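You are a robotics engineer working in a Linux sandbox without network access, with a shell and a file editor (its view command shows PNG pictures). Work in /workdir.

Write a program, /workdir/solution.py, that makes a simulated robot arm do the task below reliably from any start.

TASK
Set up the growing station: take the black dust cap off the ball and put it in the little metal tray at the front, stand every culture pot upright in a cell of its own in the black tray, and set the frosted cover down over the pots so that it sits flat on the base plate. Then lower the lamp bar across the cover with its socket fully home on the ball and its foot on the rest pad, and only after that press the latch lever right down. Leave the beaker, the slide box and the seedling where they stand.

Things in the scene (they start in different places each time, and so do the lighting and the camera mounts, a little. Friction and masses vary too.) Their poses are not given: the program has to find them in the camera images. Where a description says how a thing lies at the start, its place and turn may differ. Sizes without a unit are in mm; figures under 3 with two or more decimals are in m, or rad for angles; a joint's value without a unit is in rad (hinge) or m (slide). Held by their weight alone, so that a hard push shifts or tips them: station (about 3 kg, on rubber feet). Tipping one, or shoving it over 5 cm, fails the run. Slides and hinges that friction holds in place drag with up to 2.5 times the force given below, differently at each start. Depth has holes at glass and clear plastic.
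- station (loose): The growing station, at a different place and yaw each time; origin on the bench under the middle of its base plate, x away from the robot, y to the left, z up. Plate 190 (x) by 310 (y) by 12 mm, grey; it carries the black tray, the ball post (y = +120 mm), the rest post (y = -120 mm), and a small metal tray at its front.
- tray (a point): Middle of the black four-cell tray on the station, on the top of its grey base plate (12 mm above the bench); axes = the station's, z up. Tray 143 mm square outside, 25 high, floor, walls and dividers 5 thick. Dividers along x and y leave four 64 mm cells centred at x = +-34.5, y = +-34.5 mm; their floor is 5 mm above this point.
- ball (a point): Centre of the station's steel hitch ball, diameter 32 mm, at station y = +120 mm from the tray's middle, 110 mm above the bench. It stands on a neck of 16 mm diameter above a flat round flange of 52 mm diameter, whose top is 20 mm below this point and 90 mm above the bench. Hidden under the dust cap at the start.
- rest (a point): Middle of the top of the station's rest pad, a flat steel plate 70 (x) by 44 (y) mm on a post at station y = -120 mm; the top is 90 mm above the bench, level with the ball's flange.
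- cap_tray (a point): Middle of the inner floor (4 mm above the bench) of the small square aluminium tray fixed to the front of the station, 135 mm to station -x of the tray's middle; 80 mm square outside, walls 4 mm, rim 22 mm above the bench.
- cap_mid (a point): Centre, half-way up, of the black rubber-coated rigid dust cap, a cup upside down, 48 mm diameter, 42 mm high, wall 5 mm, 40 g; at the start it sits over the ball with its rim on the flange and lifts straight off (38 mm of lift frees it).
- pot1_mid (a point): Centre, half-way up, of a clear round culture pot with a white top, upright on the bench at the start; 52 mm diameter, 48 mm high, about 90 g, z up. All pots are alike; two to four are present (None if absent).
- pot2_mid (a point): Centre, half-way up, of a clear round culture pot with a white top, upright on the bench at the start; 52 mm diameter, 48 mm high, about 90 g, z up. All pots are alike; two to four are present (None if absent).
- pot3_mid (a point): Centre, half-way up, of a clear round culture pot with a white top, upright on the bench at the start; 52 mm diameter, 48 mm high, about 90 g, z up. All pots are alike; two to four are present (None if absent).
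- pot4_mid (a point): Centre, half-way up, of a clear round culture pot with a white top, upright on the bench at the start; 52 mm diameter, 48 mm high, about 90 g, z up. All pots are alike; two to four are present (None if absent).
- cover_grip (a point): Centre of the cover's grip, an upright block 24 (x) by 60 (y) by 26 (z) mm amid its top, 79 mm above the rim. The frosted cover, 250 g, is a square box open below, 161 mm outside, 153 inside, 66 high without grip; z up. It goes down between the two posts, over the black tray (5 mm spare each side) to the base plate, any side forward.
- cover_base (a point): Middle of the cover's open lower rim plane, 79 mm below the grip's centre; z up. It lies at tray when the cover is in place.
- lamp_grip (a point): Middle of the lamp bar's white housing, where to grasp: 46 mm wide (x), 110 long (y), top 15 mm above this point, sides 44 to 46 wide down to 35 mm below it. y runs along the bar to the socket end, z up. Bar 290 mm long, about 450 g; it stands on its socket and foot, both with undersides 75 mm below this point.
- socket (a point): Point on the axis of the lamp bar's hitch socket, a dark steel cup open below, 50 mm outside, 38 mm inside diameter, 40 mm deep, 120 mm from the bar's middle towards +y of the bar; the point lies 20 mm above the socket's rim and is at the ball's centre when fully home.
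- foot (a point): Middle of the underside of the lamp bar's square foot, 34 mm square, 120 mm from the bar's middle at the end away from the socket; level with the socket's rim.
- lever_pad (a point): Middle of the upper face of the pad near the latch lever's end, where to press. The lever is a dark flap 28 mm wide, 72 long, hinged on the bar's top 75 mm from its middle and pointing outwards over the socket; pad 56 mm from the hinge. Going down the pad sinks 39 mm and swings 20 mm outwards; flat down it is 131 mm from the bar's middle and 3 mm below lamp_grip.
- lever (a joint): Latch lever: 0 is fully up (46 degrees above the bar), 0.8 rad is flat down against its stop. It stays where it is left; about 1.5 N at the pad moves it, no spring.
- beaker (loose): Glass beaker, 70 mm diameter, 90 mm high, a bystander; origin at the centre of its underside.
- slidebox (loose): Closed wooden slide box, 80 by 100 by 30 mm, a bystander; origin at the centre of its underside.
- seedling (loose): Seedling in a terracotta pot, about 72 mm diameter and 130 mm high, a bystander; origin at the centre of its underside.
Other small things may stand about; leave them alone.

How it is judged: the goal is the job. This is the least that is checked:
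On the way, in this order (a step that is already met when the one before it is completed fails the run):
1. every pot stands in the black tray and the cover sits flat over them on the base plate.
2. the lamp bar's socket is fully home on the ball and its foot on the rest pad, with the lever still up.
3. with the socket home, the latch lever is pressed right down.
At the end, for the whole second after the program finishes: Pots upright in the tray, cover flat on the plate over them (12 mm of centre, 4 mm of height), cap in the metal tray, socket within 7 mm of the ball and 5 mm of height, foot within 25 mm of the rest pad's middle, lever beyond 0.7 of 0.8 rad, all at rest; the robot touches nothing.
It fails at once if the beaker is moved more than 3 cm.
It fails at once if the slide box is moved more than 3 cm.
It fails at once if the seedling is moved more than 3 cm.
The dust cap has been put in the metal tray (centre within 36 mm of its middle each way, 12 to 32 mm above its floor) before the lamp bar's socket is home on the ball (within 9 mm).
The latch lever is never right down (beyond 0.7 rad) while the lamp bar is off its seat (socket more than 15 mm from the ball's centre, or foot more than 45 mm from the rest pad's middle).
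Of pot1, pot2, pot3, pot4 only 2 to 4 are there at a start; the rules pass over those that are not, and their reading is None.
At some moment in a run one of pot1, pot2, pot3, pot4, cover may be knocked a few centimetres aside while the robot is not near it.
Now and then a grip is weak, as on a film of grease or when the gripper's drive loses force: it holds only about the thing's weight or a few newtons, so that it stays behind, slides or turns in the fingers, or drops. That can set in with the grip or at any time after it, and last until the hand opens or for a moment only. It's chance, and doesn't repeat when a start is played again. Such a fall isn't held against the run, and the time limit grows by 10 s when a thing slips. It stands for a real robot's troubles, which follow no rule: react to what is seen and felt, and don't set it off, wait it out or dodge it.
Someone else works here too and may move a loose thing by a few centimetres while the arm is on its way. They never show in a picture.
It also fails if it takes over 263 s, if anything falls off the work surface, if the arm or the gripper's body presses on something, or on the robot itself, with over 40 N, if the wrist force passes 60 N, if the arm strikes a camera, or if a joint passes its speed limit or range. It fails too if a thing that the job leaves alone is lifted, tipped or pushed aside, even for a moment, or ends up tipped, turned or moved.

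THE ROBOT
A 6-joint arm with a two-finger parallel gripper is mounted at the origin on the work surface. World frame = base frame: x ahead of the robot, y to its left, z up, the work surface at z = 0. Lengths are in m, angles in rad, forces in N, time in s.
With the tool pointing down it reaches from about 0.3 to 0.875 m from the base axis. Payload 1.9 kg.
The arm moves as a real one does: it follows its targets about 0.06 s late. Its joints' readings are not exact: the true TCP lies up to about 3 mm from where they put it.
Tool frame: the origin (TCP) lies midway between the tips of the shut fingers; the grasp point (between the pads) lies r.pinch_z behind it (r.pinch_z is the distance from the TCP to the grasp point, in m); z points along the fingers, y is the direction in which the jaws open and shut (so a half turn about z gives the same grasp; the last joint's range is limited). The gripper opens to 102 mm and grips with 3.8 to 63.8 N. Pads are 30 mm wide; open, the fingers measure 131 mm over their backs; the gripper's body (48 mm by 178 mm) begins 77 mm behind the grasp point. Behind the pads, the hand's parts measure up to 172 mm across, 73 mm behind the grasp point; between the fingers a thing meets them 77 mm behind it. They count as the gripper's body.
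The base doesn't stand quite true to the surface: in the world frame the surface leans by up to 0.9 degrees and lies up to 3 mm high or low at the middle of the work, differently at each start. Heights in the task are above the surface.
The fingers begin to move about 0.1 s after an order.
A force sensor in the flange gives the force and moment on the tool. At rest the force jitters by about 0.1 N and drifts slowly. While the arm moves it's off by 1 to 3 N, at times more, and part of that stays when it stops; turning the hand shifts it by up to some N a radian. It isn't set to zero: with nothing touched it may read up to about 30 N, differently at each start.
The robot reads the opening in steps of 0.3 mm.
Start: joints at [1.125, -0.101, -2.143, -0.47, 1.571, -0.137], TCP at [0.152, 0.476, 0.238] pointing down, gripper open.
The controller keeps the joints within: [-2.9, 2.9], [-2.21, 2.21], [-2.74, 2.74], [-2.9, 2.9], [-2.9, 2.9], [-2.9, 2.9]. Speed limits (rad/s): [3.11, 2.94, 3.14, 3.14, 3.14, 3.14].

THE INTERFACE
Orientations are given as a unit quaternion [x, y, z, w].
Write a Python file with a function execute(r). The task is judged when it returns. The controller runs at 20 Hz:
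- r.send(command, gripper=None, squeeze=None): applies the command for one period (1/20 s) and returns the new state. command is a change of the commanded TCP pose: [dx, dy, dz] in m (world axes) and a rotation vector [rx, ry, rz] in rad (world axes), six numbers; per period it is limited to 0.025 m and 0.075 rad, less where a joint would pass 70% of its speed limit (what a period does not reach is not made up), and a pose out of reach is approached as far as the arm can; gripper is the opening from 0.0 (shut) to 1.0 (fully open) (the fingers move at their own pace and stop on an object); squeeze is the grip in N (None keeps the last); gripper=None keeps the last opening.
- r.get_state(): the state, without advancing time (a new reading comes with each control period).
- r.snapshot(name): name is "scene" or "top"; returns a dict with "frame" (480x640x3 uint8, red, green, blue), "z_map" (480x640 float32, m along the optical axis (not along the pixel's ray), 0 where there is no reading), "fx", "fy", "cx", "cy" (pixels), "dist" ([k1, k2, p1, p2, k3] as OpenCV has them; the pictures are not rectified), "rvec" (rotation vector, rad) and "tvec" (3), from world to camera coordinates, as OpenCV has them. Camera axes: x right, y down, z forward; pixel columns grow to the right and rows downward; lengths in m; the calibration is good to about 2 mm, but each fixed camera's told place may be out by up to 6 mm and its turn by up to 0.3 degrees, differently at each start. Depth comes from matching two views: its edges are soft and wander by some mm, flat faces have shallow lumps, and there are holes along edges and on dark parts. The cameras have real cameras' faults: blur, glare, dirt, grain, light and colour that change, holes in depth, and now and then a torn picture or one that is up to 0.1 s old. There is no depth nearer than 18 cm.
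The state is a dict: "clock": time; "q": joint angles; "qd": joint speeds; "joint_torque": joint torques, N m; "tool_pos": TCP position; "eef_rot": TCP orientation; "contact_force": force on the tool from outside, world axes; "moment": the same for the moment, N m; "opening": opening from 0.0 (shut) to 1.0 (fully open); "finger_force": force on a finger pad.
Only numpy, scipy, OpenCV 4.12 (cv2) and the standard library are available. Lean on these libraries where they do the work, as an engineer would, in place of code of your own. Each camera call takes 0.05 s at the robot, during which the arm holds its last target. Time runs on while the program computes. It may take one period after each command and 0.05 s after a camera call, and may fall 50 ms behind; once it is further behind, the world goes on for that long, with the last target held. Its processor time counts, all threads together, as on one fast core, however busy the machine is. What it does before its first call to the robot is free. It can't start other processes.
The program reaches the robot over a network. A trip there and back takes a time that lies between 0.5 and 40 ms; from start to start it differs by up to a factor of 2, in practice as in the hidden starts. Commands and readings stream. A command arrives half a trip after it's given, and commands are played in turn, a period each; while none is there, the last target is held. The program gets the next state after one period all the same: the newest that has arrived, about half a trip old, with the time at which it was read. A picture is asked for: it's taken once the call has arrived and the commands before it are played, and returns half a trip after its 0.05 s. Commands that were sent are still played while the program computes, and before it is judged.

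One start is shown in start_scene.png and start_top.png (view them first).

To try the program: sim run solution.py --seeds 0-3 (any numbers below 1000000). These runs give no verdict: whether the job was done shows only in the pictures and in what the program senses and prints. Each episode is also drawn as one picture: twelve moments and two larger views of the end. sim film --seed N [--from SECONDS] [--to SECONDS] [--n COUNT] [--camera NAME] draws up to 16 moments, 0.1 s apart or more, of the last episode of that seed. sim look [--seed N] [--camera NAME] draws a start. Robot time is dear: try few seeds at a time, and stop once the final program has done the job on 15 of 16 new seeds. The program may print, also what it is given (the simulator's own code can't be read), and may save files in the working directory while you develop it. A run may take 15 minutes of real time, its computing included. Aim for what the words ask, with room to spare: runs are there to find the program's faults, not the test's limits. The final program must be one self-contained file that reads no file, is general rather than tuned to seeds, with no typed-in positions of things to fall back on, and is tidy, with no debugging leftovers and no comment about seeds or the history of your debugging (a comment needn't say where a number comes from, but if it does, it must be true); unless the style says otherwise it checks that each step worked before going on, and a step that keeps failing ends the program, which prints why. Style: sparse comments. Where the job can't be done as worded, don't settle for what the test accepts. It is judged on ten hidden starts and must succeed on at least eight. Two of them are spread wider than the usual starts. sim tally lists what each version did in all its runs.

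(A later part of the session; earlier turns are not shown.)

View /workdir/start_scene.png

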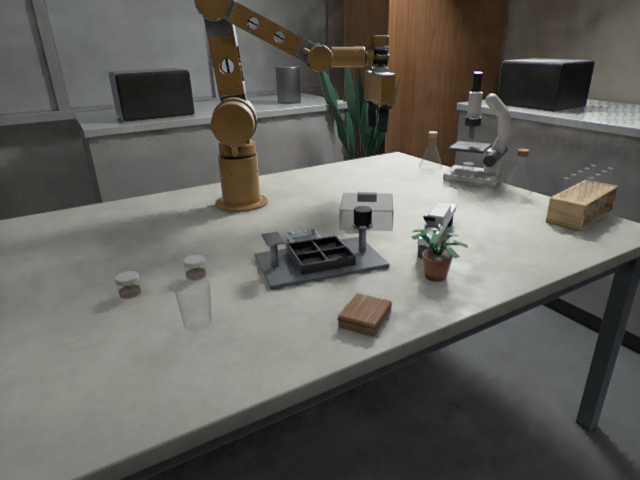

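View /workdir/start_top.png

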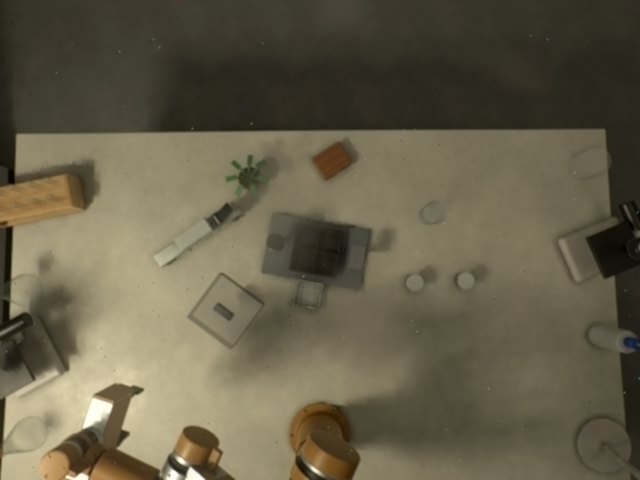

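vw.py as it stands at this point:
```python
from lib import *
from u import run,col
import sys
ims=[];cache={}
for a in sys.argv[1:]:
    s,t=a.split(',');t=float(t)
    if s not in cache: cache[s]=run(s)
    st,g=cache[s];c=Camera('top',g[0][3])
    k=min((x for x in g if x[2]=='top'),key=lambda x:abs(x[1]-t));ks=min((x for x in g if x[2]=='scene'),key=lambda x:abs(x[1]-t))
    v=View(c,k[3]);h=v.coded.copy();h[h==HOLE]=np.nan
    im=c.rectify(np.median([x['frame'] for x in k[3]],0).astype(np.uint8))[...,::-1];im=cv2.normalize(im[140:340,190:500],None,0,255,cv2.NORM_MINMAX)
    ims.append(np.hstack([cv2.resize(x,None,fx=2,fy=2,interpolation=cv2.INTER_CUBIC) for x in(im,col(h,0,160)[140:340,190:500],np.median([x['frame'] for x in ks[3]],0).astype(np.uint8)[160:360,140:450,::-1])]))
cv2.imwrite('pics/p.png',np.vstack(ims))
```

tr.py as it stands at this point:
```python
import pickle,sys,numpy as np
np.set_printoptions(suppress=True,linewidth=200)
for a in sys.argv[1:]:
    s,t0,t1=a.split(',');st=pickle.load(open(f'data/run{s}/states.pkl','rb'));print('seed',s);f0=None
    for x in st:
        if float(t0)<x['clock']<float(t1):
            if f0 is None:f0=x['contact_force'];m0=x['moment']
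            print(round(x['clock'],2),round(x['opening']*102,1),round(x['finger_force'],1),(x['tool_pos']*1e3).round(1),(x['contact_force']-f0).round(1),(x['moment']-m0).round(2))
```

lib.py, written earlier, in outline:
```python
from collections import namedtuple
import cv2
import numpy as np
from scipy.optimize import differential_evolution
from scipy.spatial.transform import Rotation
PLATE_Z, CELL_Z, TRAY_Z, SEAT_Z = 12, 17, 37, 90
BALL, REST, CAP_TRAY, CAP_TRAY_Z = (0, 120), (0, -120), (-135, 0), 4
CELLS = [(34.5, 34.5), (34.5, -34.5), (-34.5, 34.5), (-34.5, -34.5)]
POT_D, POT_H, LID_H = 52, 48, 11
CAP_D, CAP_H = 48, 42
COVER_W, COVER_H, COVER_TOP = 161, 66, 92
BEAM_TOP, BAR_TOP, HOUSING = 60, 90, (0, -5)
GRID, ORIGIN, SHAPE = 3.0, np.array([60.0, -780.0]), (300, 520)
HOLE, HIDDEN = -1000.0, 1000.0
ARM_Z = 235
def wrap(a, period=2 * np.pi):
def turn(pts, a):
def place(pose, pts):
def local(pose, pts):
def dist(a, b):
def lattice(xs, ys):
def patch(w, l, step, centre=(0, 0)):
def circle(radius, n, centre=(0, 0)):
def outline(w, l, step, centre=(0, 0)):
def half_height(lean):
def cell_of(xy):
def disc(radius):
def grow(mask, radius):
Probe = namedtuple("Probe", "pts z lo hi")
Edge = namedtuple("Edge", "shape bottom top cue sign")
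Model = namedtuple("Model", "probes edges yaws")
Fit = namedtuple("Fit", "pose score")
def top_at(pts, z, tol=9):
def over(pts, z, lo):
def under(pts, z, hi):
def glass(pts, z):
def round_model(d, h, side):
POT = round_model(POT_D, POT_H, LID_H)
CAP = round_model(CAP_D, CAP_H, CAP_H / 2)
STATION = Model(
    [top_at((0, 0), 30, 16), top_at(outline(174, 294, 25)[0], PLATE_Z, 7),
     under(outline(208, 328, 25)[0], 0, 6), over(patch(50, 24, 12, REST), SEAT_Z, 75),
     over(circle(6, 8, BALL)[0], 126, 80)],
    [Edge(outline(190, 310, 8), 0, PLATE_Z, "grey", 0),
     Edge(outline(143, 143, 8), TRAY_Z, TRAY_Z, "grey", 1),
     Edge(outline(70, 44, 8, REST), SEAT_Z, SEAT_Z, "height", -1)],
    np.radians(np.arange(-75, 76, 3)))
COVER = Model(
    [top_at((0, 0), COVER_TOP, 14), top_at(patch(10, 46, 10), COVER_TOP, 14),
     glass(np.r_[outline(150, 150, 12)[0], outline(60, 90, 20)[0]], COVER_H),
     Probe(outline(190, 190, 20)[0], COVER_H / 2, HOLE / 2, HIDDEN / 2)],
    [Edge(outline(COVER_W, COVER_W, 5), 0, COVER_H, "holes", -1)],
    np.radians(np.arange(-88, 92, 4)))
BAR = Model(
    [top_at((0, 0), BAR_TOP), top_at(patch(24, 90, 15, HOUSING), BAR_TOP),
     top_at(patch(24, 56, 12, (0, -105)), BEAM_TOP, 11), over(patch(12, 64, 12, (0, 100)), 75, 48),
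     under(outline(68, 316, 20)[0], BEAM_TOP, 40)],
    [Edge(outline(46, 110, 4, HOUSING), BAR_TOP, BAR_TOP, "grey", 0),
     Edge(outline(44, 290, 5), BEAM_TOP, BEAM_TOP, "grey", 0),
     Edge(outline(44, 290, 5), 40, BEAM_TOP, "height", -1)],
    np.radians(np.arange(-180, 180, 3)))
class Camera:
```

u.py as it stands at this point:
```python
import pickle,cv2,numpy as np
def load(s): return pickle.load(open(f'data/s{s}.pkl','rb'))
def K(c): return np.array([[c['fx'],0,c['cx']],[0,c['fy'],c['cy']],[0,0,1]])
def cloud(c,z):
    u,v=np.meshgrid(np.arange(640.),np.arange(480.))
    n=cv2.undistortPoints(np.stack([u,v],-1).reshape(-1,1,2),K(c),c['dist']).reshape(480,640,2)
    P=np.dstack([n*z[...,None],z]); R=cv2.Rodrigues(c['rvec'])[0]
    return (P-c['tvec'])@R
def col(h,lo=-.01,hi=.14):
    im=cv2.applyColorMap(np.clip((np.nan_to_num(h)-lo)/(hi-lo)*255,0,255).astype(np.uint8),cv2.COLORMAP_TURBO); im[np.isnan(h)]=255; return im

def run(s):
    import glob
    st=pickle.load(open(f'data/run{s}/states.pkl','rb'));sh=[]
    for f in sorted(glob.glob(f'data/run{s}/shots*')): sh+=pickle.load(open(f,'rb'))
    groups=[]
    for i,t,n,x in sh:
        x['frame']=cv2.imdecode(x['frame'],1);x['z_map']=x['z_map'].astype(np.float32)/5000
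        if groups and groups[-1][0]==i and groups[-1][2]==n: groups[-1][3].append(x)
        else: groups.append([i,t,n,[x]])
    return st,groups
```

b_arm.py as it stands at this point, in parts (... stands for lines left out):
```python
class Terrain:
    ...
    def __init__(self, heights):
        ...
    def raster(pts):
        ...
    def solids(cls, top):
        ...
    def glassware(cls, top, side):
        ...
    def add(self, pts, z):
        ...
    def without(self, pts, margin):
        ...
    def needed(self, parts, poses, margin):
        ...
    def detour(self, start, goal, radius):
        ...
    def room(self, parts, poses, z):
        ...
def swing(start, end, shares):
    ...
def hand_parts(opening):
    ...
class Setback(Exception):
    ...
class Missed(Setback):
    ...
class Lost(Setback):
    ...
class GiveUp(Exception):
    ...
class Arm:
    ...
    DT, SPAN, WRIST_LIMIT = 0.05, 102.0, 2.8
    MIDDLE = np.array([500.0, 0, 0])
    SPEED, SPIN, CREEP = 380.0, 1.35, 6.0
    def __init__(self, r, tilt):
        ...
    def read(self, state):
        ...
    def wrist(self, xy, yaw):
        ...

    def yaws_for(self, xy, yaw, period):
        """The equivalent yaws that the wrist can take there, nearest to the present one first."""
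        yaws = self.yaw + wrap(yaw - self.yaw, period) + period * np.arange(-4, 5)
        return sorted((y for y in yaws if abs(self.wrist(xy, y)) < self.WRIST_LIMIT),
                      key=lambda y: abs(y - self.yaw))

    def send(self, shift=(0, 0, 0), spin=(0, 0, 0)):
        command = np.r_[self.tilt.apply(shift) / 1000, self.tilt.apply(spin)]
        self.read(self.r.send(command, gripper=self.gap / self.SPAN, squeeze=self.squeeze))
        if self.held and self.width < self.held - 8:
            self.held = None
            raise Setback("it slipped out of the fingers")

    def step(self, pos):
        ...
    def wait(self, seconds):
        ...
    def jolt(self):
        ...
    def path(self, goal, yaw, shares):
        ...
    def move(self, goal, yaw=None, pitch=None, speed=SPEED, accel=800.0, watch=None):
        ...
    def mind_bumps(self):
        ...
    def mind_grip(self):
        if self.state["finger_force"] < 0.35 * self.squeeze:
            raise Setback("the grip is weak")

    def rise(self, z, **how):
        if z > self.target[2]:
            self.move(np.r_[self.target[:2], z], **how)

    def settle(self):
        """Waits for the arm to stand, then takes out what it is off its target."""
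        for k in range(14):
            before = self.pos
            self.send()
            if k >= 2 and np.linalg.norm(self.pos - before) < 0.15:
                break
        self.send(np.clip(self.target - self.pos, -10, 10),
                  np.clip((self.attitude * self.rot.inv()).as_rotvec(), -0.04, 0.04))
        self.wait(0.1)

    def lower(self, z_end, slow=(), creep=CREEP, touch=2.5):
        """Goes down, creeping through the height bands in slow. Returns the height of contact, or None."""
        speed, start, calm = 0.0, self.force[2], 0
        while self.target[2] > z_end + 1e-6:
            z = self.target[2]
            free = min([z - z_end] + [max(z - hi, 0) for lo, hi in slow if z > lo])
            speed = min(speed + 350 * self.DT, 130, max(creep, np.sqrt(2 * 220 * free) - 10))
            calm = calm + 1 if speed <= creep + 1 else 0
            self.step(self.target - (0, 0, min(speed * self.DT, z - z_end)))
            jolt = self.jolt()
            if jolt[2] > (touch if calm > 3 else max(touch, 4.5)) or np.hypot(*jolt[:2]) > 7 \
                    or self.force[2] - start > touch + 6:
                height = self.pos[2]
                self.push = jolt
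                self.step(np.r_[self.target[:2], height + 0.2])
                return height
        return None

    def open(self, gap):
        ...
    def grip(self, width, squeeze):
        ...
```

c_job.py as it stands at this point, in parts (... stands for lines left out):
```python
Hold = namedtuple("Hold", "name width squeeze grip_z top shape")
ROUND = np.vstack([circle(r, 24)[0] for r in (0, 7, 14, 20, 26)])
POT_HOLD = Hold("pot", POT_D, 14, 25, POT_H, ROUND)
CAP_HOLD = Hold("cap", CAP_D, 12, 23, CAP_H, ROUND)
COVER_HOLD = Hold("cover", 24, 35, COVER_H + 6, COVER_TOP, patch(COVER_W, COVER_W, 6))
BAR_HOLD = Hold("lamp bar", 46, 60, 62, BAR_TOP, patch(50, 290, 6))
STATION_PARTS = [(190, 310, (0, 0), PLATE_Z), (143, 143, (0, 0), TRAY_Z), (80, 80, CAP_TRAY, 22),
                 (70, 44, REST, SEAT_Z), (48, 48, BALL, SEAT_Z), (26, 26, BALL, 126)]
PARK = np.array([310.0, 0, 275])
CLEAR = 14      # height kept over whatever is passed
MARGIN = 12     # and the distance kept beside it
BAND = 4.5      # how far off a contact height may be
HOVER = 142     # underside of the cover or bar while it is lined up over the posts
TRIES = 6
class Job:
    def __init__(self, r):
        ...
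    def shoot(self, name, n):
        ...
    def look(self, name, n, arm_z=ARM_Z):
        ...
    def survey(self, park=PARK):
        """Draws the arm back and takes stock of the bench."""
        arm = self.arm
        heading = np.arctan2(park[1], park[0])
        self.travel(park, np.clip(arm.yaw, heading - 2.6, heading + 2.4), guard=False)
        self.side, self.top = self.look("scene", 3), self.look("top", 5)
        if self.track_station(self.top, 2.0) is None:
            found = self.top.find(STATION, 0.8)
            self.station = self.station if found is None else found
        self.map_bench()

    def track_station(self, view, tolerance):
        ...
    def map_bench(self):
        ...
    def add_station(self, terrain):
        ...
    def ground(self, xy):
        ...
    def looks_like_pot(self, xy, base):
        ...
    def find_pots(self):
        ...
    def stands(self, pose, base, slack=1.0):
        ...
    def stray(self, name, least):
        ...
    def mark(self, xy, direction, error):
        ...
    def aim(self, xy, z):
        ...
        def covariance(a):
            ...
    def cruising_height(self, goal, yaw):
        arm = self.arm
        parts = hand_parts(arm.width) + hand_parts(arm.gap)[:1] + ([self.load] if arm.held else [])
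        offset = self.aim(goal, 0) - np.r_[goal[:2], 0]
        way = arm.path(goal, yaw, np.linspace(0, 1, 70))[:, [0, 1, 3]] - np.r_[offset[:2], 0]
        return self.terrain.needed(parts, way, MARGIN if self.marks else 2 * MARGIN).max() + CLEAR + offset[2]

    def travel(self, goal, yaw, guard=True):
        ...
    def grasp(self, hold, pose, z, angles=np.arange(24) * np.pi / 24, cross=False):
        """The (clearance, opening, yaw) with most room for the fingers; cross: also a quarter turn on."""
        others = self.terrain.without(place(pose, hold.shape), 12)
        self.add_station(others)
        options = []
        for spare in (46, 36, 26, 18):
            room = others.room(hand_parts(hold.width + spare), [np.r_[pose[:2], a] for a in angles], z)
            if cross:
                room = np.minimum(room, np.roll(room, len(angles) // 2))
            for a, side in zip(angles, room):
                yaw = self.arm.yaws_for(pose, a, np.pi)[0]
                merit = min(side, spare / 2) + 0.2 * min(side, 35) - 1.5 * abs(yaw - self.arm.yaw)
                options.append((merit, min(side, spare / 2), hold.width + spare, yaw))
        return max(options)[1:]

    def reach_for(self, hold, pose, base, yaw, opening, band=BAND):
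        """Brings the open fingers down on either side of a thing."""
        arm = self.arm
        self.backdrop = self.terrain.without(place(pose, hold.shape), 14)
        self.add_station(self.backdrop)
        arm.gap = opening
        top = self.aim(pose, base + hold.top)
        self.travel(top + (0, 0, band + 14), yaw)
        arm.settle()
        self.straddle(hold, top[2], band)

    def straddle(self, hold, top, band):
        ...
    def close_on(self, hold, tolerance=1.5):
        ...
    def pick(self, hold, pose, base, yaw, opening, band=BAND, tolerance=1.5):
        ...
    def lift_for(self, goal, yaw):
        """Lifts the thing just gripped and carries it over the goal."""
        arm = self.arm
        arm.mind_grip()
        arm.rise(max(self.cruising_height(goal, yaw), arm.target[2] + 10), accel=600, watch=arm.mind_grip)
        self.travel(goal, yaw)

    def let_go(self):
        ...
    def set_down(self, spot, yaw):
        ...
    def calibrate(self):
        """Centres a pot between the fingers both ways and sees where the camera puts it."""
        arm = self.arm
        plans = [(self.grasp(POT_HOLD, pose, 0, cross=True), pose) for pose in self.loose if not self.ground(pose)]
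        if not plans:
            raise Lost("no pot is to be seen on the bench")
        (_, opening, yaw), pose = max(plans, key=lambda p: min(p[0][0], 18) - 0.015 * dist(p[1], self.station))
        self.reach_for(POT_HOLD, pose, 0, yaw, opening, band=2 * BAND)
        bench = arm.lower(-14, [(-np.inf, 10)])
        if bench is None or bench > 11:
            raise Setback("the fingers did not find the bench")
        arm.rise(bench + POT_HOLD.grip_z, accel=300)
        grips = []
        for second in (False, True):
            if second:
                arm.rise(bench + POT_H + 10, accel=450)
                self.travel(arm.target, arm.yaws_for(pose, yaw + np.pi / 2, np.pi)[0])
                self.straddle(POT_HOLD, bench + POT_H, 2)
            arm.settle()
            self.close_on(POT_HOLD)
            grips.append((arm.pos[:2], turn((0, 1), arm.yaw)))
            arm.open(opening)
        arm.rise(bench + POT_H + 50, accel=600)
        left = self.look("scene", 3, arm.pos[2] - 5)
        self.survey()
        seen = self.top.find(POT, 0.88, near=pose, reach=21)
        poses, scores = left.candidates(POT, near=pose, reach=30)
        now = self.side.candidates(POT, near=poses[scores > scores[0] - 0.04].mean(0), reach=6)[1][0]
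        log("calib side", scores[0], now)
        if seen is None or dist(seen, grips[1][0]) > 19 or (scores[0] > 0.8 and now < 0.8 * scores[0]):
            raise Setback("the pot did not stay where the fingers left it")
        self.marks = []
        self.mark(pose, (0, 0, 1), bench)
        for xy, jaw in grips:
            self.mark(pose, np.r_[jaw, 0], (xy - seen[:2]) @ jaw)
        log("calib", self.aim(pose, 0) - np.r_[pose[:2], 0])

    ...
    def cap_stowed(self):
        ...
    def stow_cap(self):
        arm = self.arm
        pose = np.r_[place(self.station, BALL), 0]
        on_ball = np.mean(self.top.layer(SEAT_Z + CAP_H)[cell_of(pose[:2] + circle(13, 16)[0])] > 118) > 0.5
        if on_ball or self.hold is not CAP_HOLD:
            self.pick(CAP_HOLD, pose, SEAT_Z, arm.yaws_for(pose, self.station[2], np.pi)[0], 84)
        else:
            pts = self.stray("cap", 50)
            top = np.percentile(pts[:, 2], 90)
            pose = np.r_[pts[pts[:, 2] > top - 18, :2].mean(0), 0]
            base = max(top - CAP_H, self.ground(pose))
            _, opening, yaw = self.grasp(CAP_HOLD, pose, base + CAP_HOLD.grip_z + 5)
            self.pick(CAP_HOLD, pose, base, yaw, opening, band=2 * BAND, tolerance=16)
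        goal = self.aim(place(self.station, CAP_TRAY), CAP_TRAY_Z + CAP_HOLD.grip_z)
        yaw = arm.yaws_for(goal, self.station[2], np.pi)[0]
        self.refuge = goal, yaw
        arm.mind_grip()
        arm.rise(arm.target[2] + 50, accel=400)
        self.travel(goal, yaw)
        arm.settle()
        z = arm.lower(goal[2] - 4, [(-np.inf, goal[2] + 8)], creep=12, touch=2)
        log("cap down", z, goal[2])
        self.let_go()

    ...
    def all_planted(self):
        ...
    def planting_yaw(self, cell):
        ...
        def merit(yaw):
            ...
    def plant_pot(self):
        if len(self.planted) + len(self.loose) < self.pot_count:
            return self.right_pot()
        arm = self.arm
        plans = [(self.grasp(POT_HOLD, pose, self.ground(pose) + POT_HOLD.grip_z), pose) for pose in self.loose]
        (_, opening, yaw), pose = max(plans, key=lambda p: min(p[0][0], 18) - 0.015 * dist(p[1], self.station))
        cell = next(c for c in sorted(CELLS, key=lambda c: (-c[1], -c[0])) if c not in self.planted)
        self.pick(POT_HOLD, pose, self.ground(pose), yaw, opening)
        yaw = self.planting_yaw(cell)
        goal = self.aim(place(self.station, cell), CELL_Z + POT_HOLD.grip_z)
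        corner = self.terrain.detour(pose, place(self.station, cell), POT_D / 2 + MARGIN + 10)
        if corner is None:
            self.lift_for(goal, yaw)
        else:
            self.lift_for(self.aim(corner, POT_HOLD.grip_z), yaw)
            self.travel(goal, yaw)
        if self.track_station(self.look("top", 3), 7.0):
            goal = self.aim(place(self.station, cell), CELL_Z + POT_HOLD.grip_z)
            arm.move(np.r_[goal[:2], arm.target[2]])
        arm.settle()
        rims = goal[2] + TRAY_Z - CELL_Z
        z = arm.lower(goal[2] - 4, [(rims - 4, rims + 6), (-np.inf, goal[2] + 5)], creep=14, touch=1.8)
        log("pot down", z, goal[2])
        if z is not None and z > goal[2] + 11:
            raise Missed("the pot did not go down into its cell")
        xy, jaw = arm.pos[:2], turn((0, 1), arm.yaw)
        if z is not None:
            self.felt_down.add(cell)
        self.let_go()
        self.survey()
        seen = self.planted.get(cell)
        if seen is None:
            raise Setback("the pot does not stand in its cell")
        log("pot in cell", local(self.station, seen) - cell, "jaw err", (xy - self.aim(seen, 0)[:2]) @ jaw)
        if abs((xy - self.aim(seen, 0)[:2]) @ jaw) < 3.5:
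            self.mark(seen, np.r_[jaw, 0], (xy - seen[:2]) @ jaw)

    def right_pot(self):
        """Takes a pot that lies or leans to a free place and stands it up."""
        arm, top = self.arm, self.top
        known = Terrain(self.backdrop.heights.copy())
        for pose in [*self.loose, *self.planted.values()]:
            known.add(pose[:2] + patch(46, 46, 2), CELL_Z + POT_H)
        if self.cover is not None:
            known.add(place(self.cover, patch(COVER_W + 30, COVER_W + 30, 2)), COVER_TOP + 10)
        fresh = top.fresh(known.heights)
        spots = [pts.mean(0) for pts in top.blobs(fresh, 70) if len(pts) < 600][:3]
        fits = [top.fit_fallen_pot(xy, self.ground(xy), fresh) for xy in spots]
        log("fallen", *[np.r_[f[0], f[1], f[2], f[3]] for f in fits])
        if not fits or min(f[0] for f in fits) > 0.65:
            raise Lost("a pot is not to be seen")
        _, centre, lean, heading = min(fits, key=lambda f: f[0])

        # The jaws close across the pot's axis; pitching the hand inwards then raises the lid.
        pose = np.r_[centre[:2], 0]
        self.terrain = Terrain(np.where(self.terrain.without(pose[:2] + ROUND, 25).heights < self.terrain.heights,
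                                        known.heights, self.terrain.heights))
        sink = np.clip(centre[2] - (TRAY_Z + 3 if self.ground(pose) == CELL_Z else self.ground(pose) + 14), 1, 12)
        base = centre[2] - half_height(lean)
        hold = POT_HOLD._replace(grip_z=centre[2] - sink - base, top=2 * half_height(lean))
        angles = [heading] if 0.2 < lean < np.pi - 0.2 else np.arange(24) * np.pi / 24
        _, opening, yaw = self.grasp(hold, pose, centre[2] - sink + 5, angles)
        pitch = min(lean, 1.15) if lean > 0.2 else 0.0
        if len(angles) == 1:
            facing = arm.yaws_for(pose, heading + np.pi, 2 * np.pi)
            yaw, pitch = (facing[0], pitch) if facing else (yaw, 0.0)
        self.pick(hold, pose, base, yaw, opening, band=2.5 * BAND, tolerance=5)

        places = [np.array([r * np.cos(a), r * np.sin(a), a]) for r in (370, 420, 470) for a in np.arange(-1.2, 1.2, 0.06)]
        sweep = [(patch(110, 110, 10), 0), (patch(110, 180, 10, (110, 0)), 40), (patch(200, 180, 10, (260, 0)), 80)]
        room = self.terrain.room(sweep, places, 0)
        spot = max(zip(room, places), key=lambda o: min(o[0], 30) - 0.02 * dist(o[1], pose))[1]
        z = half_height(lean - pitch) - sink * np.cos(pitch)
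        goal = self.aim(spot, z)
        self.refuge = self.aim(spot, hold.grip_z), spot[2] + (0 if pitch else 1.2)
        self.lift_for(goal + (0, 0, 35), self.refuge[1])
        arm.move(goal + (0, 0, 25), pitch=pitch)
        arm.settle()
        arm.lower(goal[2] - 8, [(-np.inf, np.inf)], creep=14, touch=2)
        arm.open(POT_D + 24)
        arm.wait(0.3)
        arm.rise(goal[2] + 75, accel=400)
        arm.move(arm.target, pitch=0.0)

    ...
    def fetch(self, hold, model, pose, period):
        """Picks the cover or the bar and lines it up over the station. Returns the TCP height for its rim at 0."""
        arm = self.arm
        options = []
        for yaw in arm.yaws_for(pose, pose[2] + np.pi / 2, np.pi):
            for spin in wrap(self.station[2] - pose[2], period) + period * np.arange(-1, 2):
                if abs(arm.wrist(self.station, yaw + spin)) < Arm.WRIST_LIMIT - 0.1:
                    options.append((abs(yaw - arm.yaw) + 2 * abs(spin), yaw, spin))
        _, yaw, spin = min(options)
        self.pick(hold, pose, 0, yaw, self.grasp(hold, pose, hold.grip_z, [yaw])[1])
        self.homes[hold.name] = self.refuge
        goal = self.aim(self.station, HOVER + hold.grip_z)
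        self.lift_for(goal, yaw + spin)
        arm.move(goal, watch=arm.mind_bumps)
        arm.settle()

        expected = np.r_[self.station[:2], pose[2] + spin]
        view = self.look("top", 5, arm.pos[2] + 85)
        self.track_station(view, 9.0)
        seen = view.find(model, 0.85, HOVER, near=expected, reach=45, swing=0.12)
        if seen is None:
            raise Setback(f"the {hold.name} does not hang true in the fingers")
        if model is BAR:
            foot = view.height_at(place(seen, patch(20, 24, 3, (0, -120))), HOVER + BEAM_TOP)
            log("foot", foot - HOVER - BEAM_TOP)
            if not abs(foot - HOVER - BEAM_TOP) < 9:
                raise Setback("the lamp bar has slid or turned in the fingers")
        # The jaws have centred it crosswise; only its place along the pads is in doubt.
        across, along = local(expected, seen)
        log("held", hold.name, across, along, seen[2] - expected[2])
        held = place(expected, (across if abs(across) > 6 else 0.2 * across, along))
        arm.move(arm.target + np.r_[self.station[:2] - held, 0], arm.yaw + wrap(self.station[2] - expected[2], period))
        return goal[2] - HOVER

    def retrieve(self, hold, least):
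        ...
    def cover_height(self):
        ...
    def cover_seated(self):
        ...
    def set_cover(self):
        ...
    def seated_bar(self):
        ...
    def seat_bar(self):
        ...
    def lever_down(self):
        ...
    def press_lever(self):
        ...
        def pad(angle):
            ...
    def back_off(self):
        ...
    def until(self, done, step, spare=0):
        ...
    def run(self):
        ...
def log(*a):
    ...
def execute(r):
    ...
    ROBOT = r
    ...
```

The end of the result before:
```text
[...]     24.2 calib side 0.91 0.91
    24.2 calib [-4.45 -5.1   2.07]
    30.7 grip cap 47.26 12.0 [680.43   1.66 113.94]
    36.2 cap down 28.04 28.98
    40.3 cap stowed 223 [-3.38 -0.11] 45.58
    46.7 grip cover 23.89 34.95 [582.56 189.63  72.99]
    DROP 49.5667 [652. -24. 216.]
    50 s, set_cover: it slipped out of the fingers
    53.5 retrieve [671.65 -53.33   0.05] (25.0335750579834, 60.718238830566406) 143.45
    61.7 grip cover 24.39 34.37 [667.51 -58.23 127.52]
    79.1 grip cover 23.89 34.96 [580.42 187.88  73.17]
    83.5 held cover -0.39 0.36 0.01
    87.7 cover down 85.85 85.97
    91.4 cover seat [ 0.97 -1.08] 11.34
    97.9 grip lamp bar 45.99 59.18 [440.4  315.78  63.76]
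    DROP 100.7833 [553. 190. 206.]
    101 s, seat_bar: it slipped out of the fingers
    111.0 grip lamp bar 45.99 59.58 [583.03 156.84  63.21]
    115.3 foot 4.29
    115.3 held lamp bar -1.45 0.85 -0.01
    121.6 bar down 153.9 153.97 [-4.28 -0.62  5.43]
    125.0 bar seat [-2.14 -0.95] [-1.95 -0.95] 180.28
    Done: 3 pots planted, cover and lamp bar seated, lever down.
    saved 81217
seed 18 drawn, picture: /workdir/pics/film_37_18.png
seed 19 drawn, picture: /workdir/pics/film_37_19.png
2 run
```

```bash
cd /workdir; python3 vw.py 16,39.5 16,58 17,38 17,52 18,102.5; sim film --seed 16 --from 49 --to 58 --n 8;sim film --seed 17 --from 34 --to 56 --n 8 --camera top; python3 tr.py 16,92.6,95.2 | awk 'NR%3==0'
```

View /workdir/pics/p.png

```text
picture: /workdir/pics/part_3_16.png
picture: /workdir/pics/part_4_17.png
92.7 51.8 14.0 [ 621.1 -117.9   79.3] [-0.1 -1.7  1.4] [-0.03  0.02  0.02]
92.85 54.4 0.0 [ 642.4 -103.5   79.2] [ 0.2 -1.1  1.6] [0.   0.   0.01]
93.0 54.9 0.2 [663.9 -88.   79.1] [-1.4 -1.5  2.8] [-0.05  0.1   0.01]
93.15 51.3 14.0 [684.3 -72.3  78.9] [ 0.2 -1.7  3.1] [-0.09  0.1   0.01]
93.3 51.3 14.0 [693.1 -63.8  77.4] [-0.4 -0.5  1.3] [ 0.05 -0.03  0.01]
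93.62 51.3 14.0 [693.9 -65.3  80.1] [-0.9 -1.   0.7] [-0.01 -0.01  0.01]
93.77 51.3 14.0 [693.4 -65.2  79.8] [-0.5 -0.6  0.8] [ 0.   -0.01  0.  ]
93.92 51.3 14.0 [693.2 -65.2  79.7] [-0.5 -1.   1.5] [ 0.01 -0.    0.  ]
94.07 51.3 14.0 [693.3 -65.2  74.7] [ 0.2 -1.   0.9] [0.01 0.01 0.01]
94.22 51.3 14.0 [692.7 -65.1  70.6] [-0.7 -1.4  1.4] [-0.    0.02  0.01]
94.37 51.3 14.0 [693.3 -65.2  69.6] [-0.6 -0.8  1.8] [0.01 0.02 0.  ]
94.52 51.3 14.0 [693.3 -65.2  67.4] [-1.1 -0.7  2. ] [0.   0.04 0.01]
94.67 51.3 14.0 [693.2 -65.2  65.1] [-1.  -0.8  1.4] [0.   0.02 0.  ]
94.82 51.3 14.0 [693.2 -65.2  63. ] [-0.7 -1.2  1.6] [ 0. -0.  0.]
94.97 51.3 14.0 [694.  -65.4  61.7] [-3.9 -0.3 14.7] [ 0.07  0.87 -0.01]
95.12 51.3 14.0 [693.9 -65.4  61.9] [ 0.4 -1.   5. ] [-0.03 -0.2   0.01]
```

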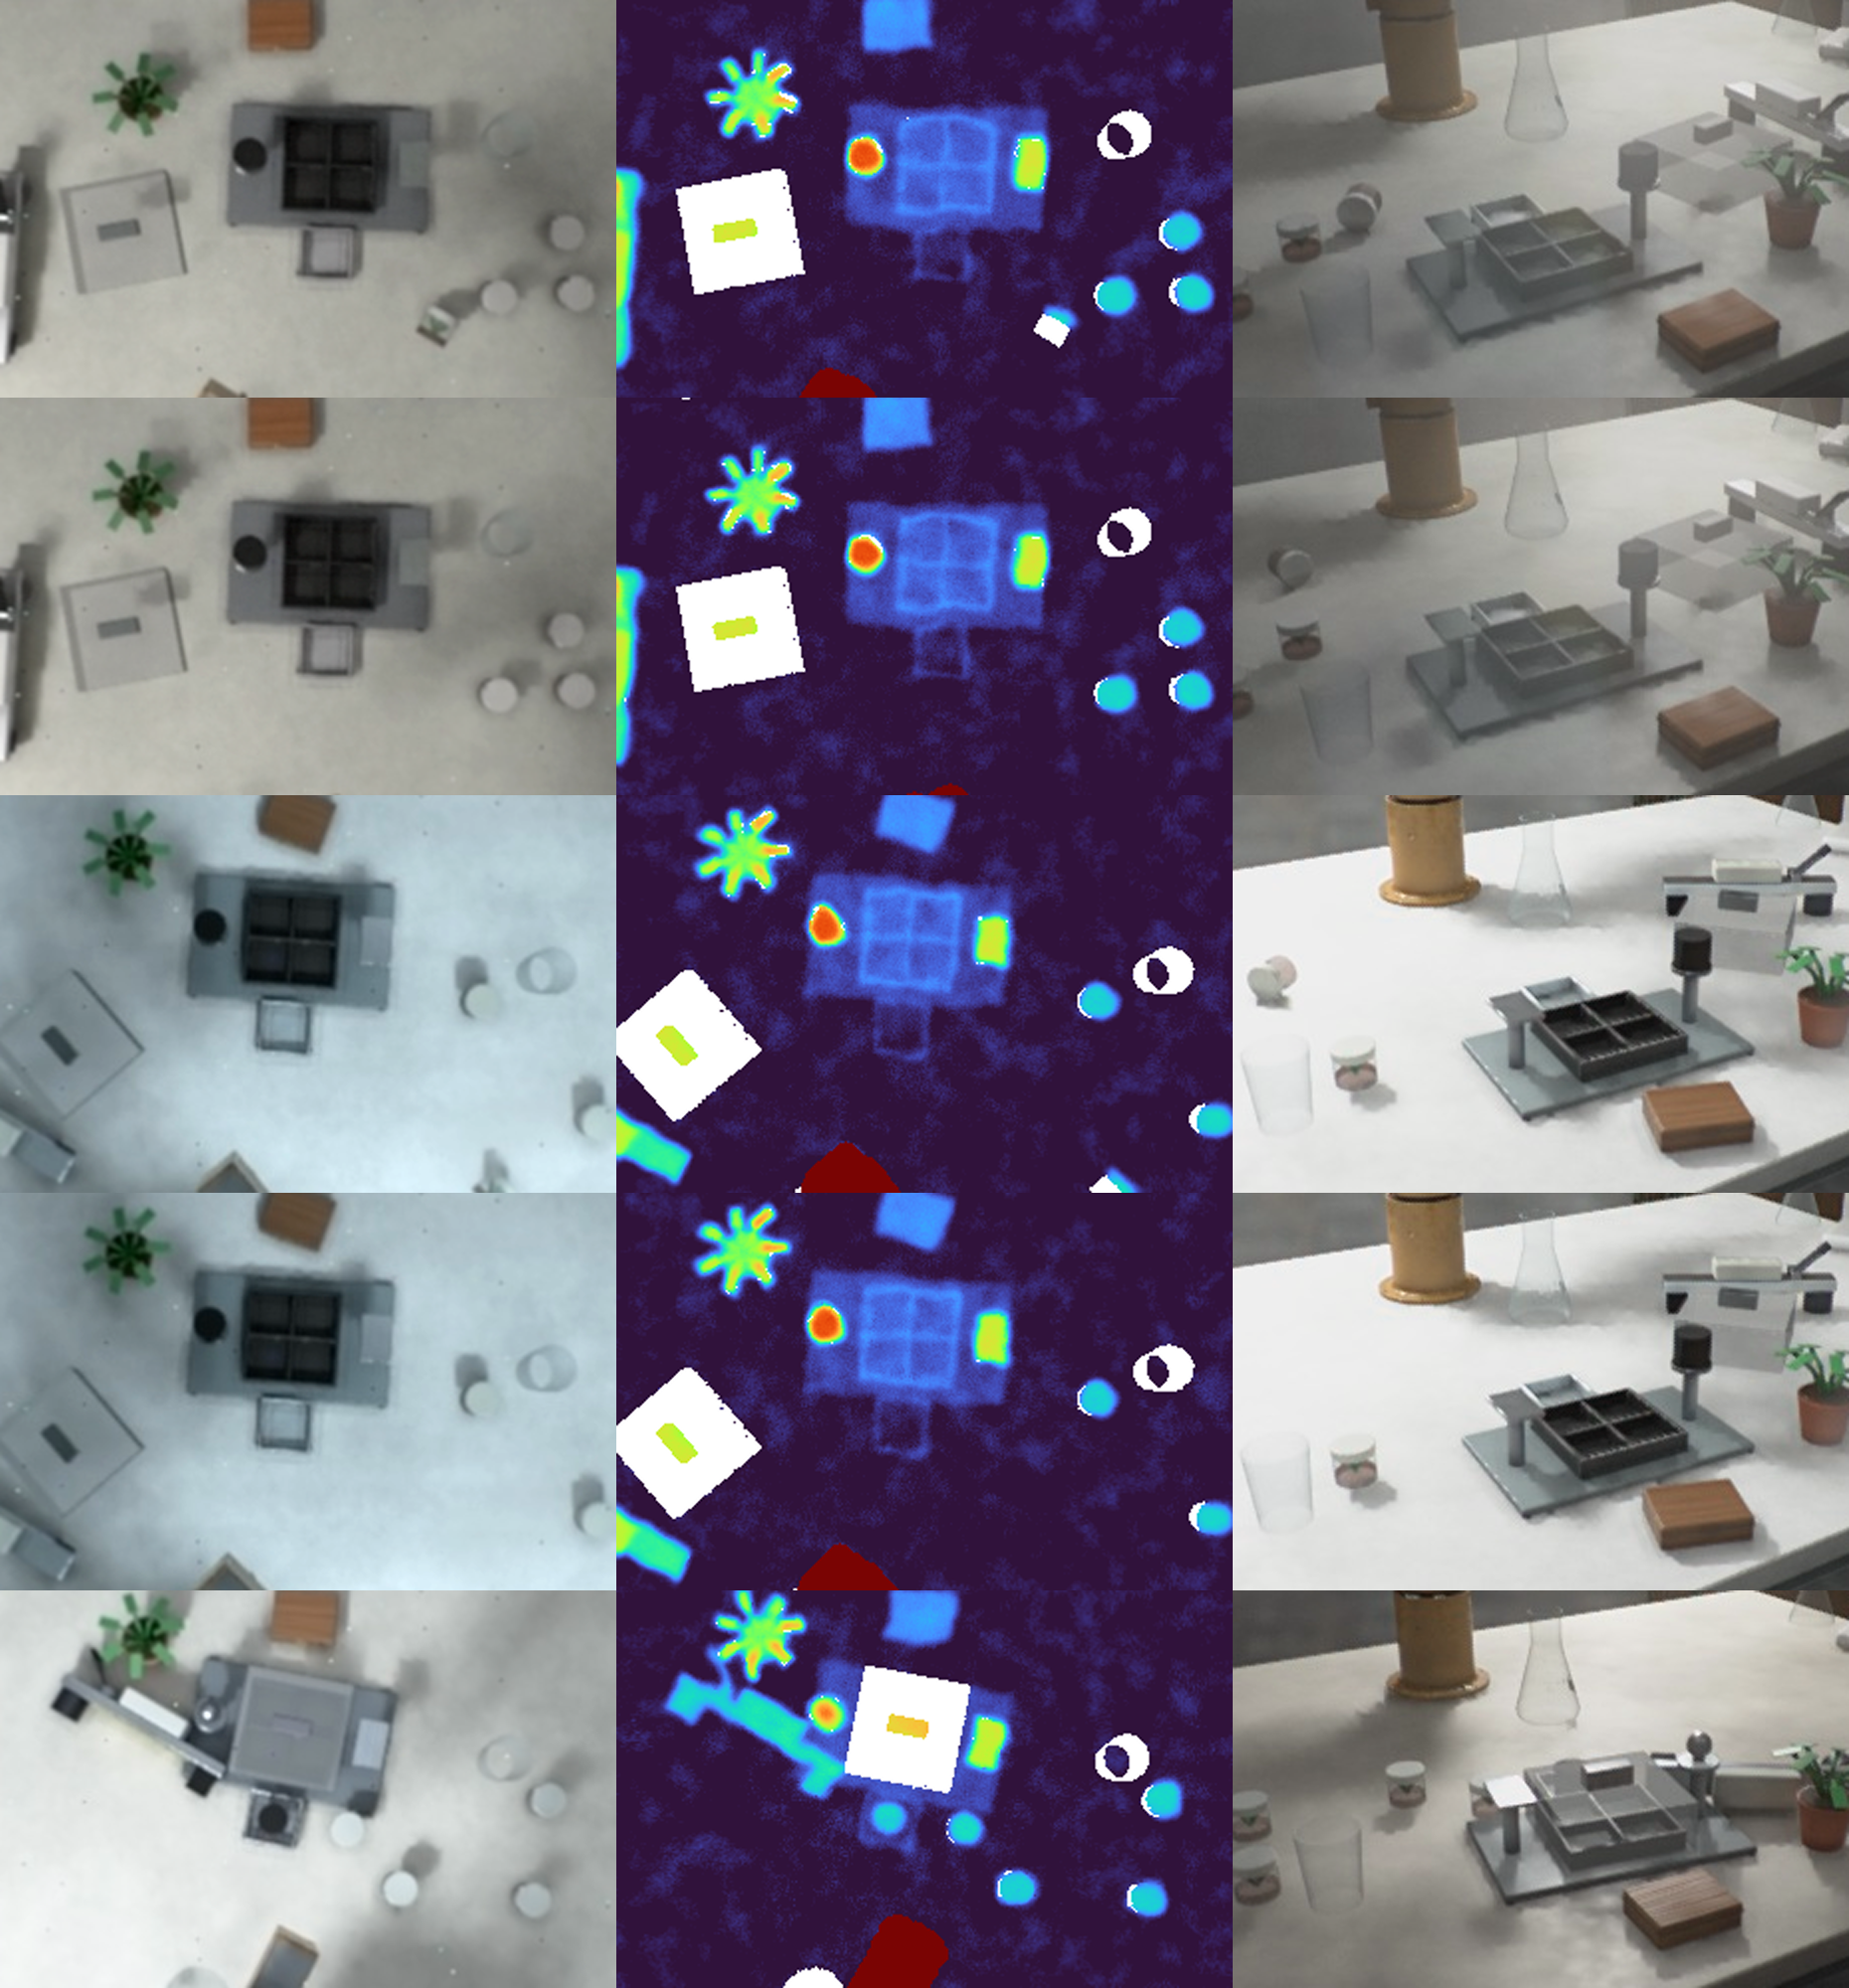

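View /workdir/pics/part_4_17.png

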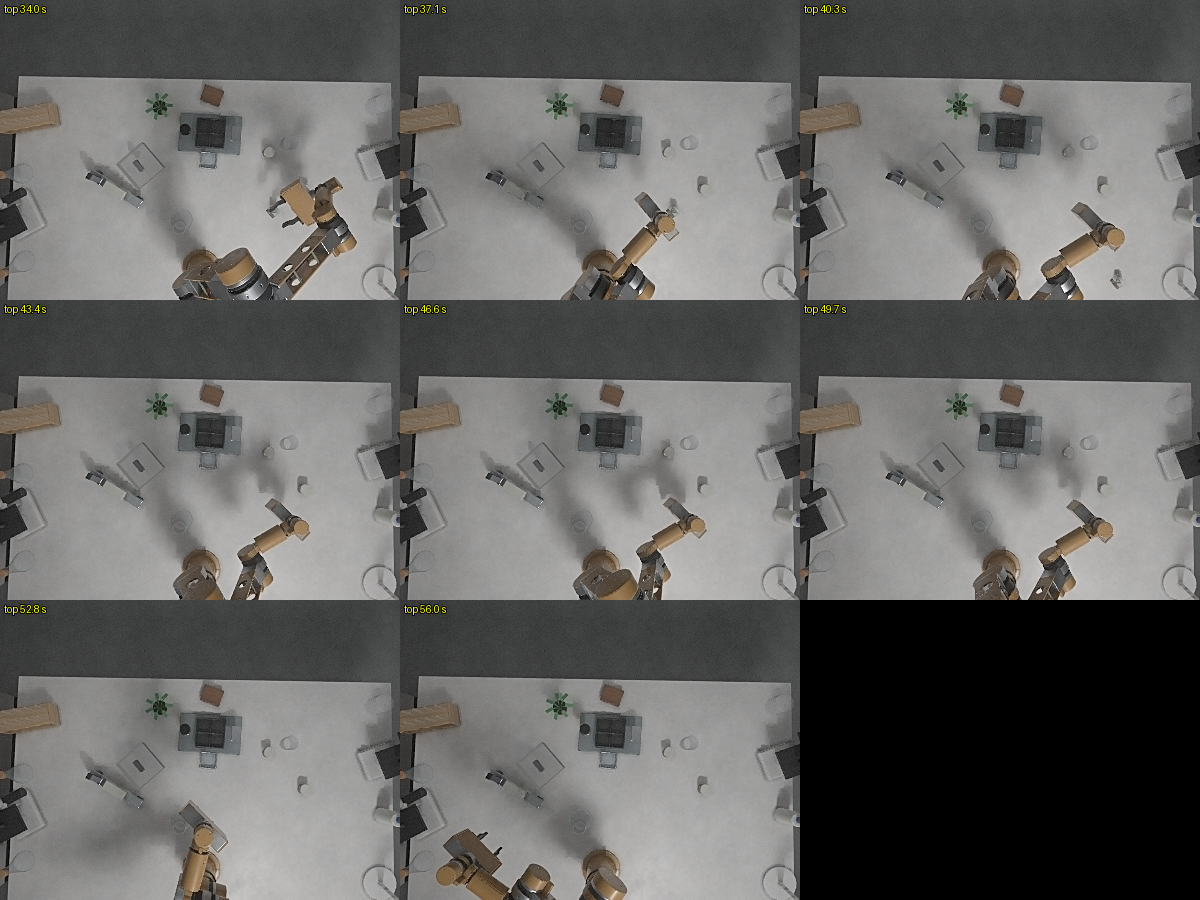

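```bash
cd /workdir; python3 - <<'E'
s=open('b_arm.py').read()
a=s.index("    def room(");b=s.index("def swing")
s=s[:a]+'''    def room(self, part, poses, z):
        """A part's sideways clearance at each pose with the TCP at height z; negative where it overlaps."""
        pts, above = part
        free = (self.heights < max(z + above - 6, 5)).astype(np.uint8)
        gaps = cv2.distanceTransform(free, cv2.DIST_L2, 5) - cv2.distanceTransform(1 - free, cv2.DIST_L2, 5)
        return np.array([gaps[cell_of(place(p, pts))].min() * GRID for p in poses])


'''+s[b:]
a=s.index("    def settle(");b=s.index("    def lower(")
s=s[:a]+'''    def settle(self):
        """Waits for the arm to stand, then takes out what it is off its target."""
        for _ in range(6):
            for k in range(14):
                before = self.pos
                self.send()
                if k >= 2 and np.linalg.norm(self.pos - before) < 0.15:
                    break
            shift, spin = self.target - self.pos, (self.attitude * self.rot.inv()).as_rotvec()
            self.send(np.clip(shift, -8, 8), np.clip(spin, -0.04, 0.04))
            self.wait(0.1)
            if abs(shift).max() < 5 and abs(spin).max() < 0.03:
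                return
        raise Setback("the arm does not get there")

'''+s[b:]
s=s.replace('''    def send(self, shift''','''    def feasible(self, xy, yaw):
        """The nearest yaw that the wrist can take there."""
        return np.clip(yaw, self.wrist(xy, self.WRIST_LIMIT), self.wrist(xy, -self.WRIST_LIMIT))

    def send(self, shift''')
open('b_arm.py','w').write(s)
s=open('c_job.py').read()
s=s.replace('''        arm = self.arm
        heading = np.arctan2(park[1], park[0])
        self.travel(park, np.clip(arm.yaw, heading - 2.6, heading + 2.4), guard=False)''','''        self.travel(park, self.arm.feasible(park, self.arm.yaw), guard=False)''')
s=s.replace("self.lift_for(self.aim(corner, POT_HOLD.grip_z), yaw)","self.lift_for(self.aim(corner, POT_HOLD.grip_z), arm.feasible(corner, yaw))")
a=s.index("        options = []\n        for spare in (46");b=s.index("    def reach_for")
s=s[:a]+'''        poses, options = [np.r_[pose[:2], a] for a in angles], []
        body = np.minimum(others.room(hand_parts(0)[1], poses, z) - 8, 0)
        for spare in (46, 36, 26, 18):
            fingers = others.room(hand_parts(hold.width + spare)[0], poses, z)
            room = np.minimum(fingers, spare / 2) + 0.2 * np.minimum(fingers, 35) + 0.7 * body
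            if cross:
                room = np.minimum(room, np.roll(room, len(angles) // 2))
            for a, value in zip(angles, room):
                yaw = self.arm.yaws_for(pose, a, np.pi)[0]
                options.append((value - 1.5 * abs(yaw - self.arm.yaw), value, hold.width + spare, yaw))
        return max(options)[1:]

    def easiest(self, pots, z, cross=False):
        """The (pose, opening, yaw) of the pot that is best to take first."""
        plans = [(self.grasp(POT_HOLD, p, self.ground(p) + z, cross=cross), p) for p in pots]
        (_, opening, yaw), pose = max(plans, key=lambda p: min(p[0][0], 22) - 0.015 * dist(p[1], self.station))
        return pose, opening, yaw

'''+s[b:]
s=s.replace('"""The (clearance, opening, yaw) with most room','"""The (merit, opening, yaw) with most room')
s=s.replace('''        plans = [(self.grasp(POT_HOLD, pose, 0, cross=True), pose) for pose in self.loose if not self.ground(pose)]
        if not plans:''','''        pots = [pose for pose in self.loose if not self.ground(pose)]
        if not pots:''')
s=s.replace('''        (_, opening, yaw), pose = max(plans, key=lambda p: min(p[0][0], 18) - 0.015 * dist(p[1], self.station))
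        self.reach_for''','''        pose, opening, yaw = self.easiest(pots, 0, cross=True)
        self.reach_for''')
s=s.replace('''        plans = [(self.grasp(POT_HOLD, pose, self.ground(pose) + POT_HOLD.grip_z), pose) for pose in self.loose]
        (_, opening, yaw), pose = max(plans, key=lambda p: min(p[0][0], 18) - 0.015 * dist(p[1], self.station))
''','''        pose, opening, yaw = self.easiest(self.loose, POT_HOLD.grip_z)
''')
s=s.replace("room = self.terrain.room(sweep, places, 0)","room = np.min([self.terrain.room(part, places, 0) for part in sweep], axis=0)")
s=s.replace('''        self.refuge = goal, yaw
        arm.mind_grip()
        arm.rise(arm.target[2] + 50, accel=400)
''','''        arm.mind_grip()
        arm.rise(arm.target[2] + 50, accel=400, watch=arm.mind_grip)
        self.refuge = goal, yaw
''')
s=s.replace("> 0.65:","> 0.55:")
open('c_job.py','w').write(s)
E
cat a_vision.py b_arm.py c_job.py > lib.py
cat > t8.py <<'E'
import lib
from lib import *
from u import load,col
lib.log=lambda *a:None
ims=[]
for s in range(16):
    d=load(s)
    class R:
        i=0
        def snapshot(z,n): z.i+=1;return d[n][z.i%6]
        def get_state(z): return d['state']
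    j=Job(R());G=[j.grasp(POT_HOLD,p,25) for p in j.loose];print(s,[(round(float(g[0])),g[1]) for g in G], round(max(j.grasp(POT_HOLD,p,0,cross=True)[0] for p in j.loose)))
    if s in(0,1,4,7,8,13):
        im=col(j.terrain.heights,0,200)
        for p,g in zip(j.loose,G):
            im[cell_of(place(np.r_[p[:2],g[2]],hand_parts(g[1])[0][0]))]=255; im[cell_of(place(np.r_[p[:2],g[2]],outline(48,178,6)[0]))]=(0,255,0)
        ims.append(cv2.resize(im[50:250,60:260][::-1,::-1],None,fx=3,fy=3,interpolation=0))
cv2.imwrite('pics/p.png',np.vstack([np.hstack(ims[:3]),np.hstack(ims[3:])]))
E
python3 t8.py
```

View /workdir/pics/p.png

```text
0 [(30, 98), (30, 98), (30, 98), (30, 98)] 29
1 [(30, 98), (30, 98)] 15
2 [(30, 98), (29, 98), (30, 98)] 28
3 [(30, 98), (30, 98)] 30
4 [(30, 98), (30, 98), (29, 98)] 30
5 [(30, 98), (30, 98)] 30
6 [(30, 98), (30, 98), (30, 98), (30, 98)] 27
7 [(30, 98), (30, 98), (29, 98)] 29
8 [(30, 98), (30, 98), (30, 98), (29, 98)] 30
9 [(30, 98), (30, 98), (30, 98), (30, 98)] 30
10 [(30, 98), (30, 98), (30, 98)] 30
11 [(30, 98), (30, 98)] 29
12 [(30, 98), (30, 98)] 30
13 [(30, 98), (30, 98), (30, 98), (30, 98)] 30
14 [(30, 98), (30, 98), (30, 98), (30, 98)] 28
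15 [(30, 98), (30, 98)] 29
```

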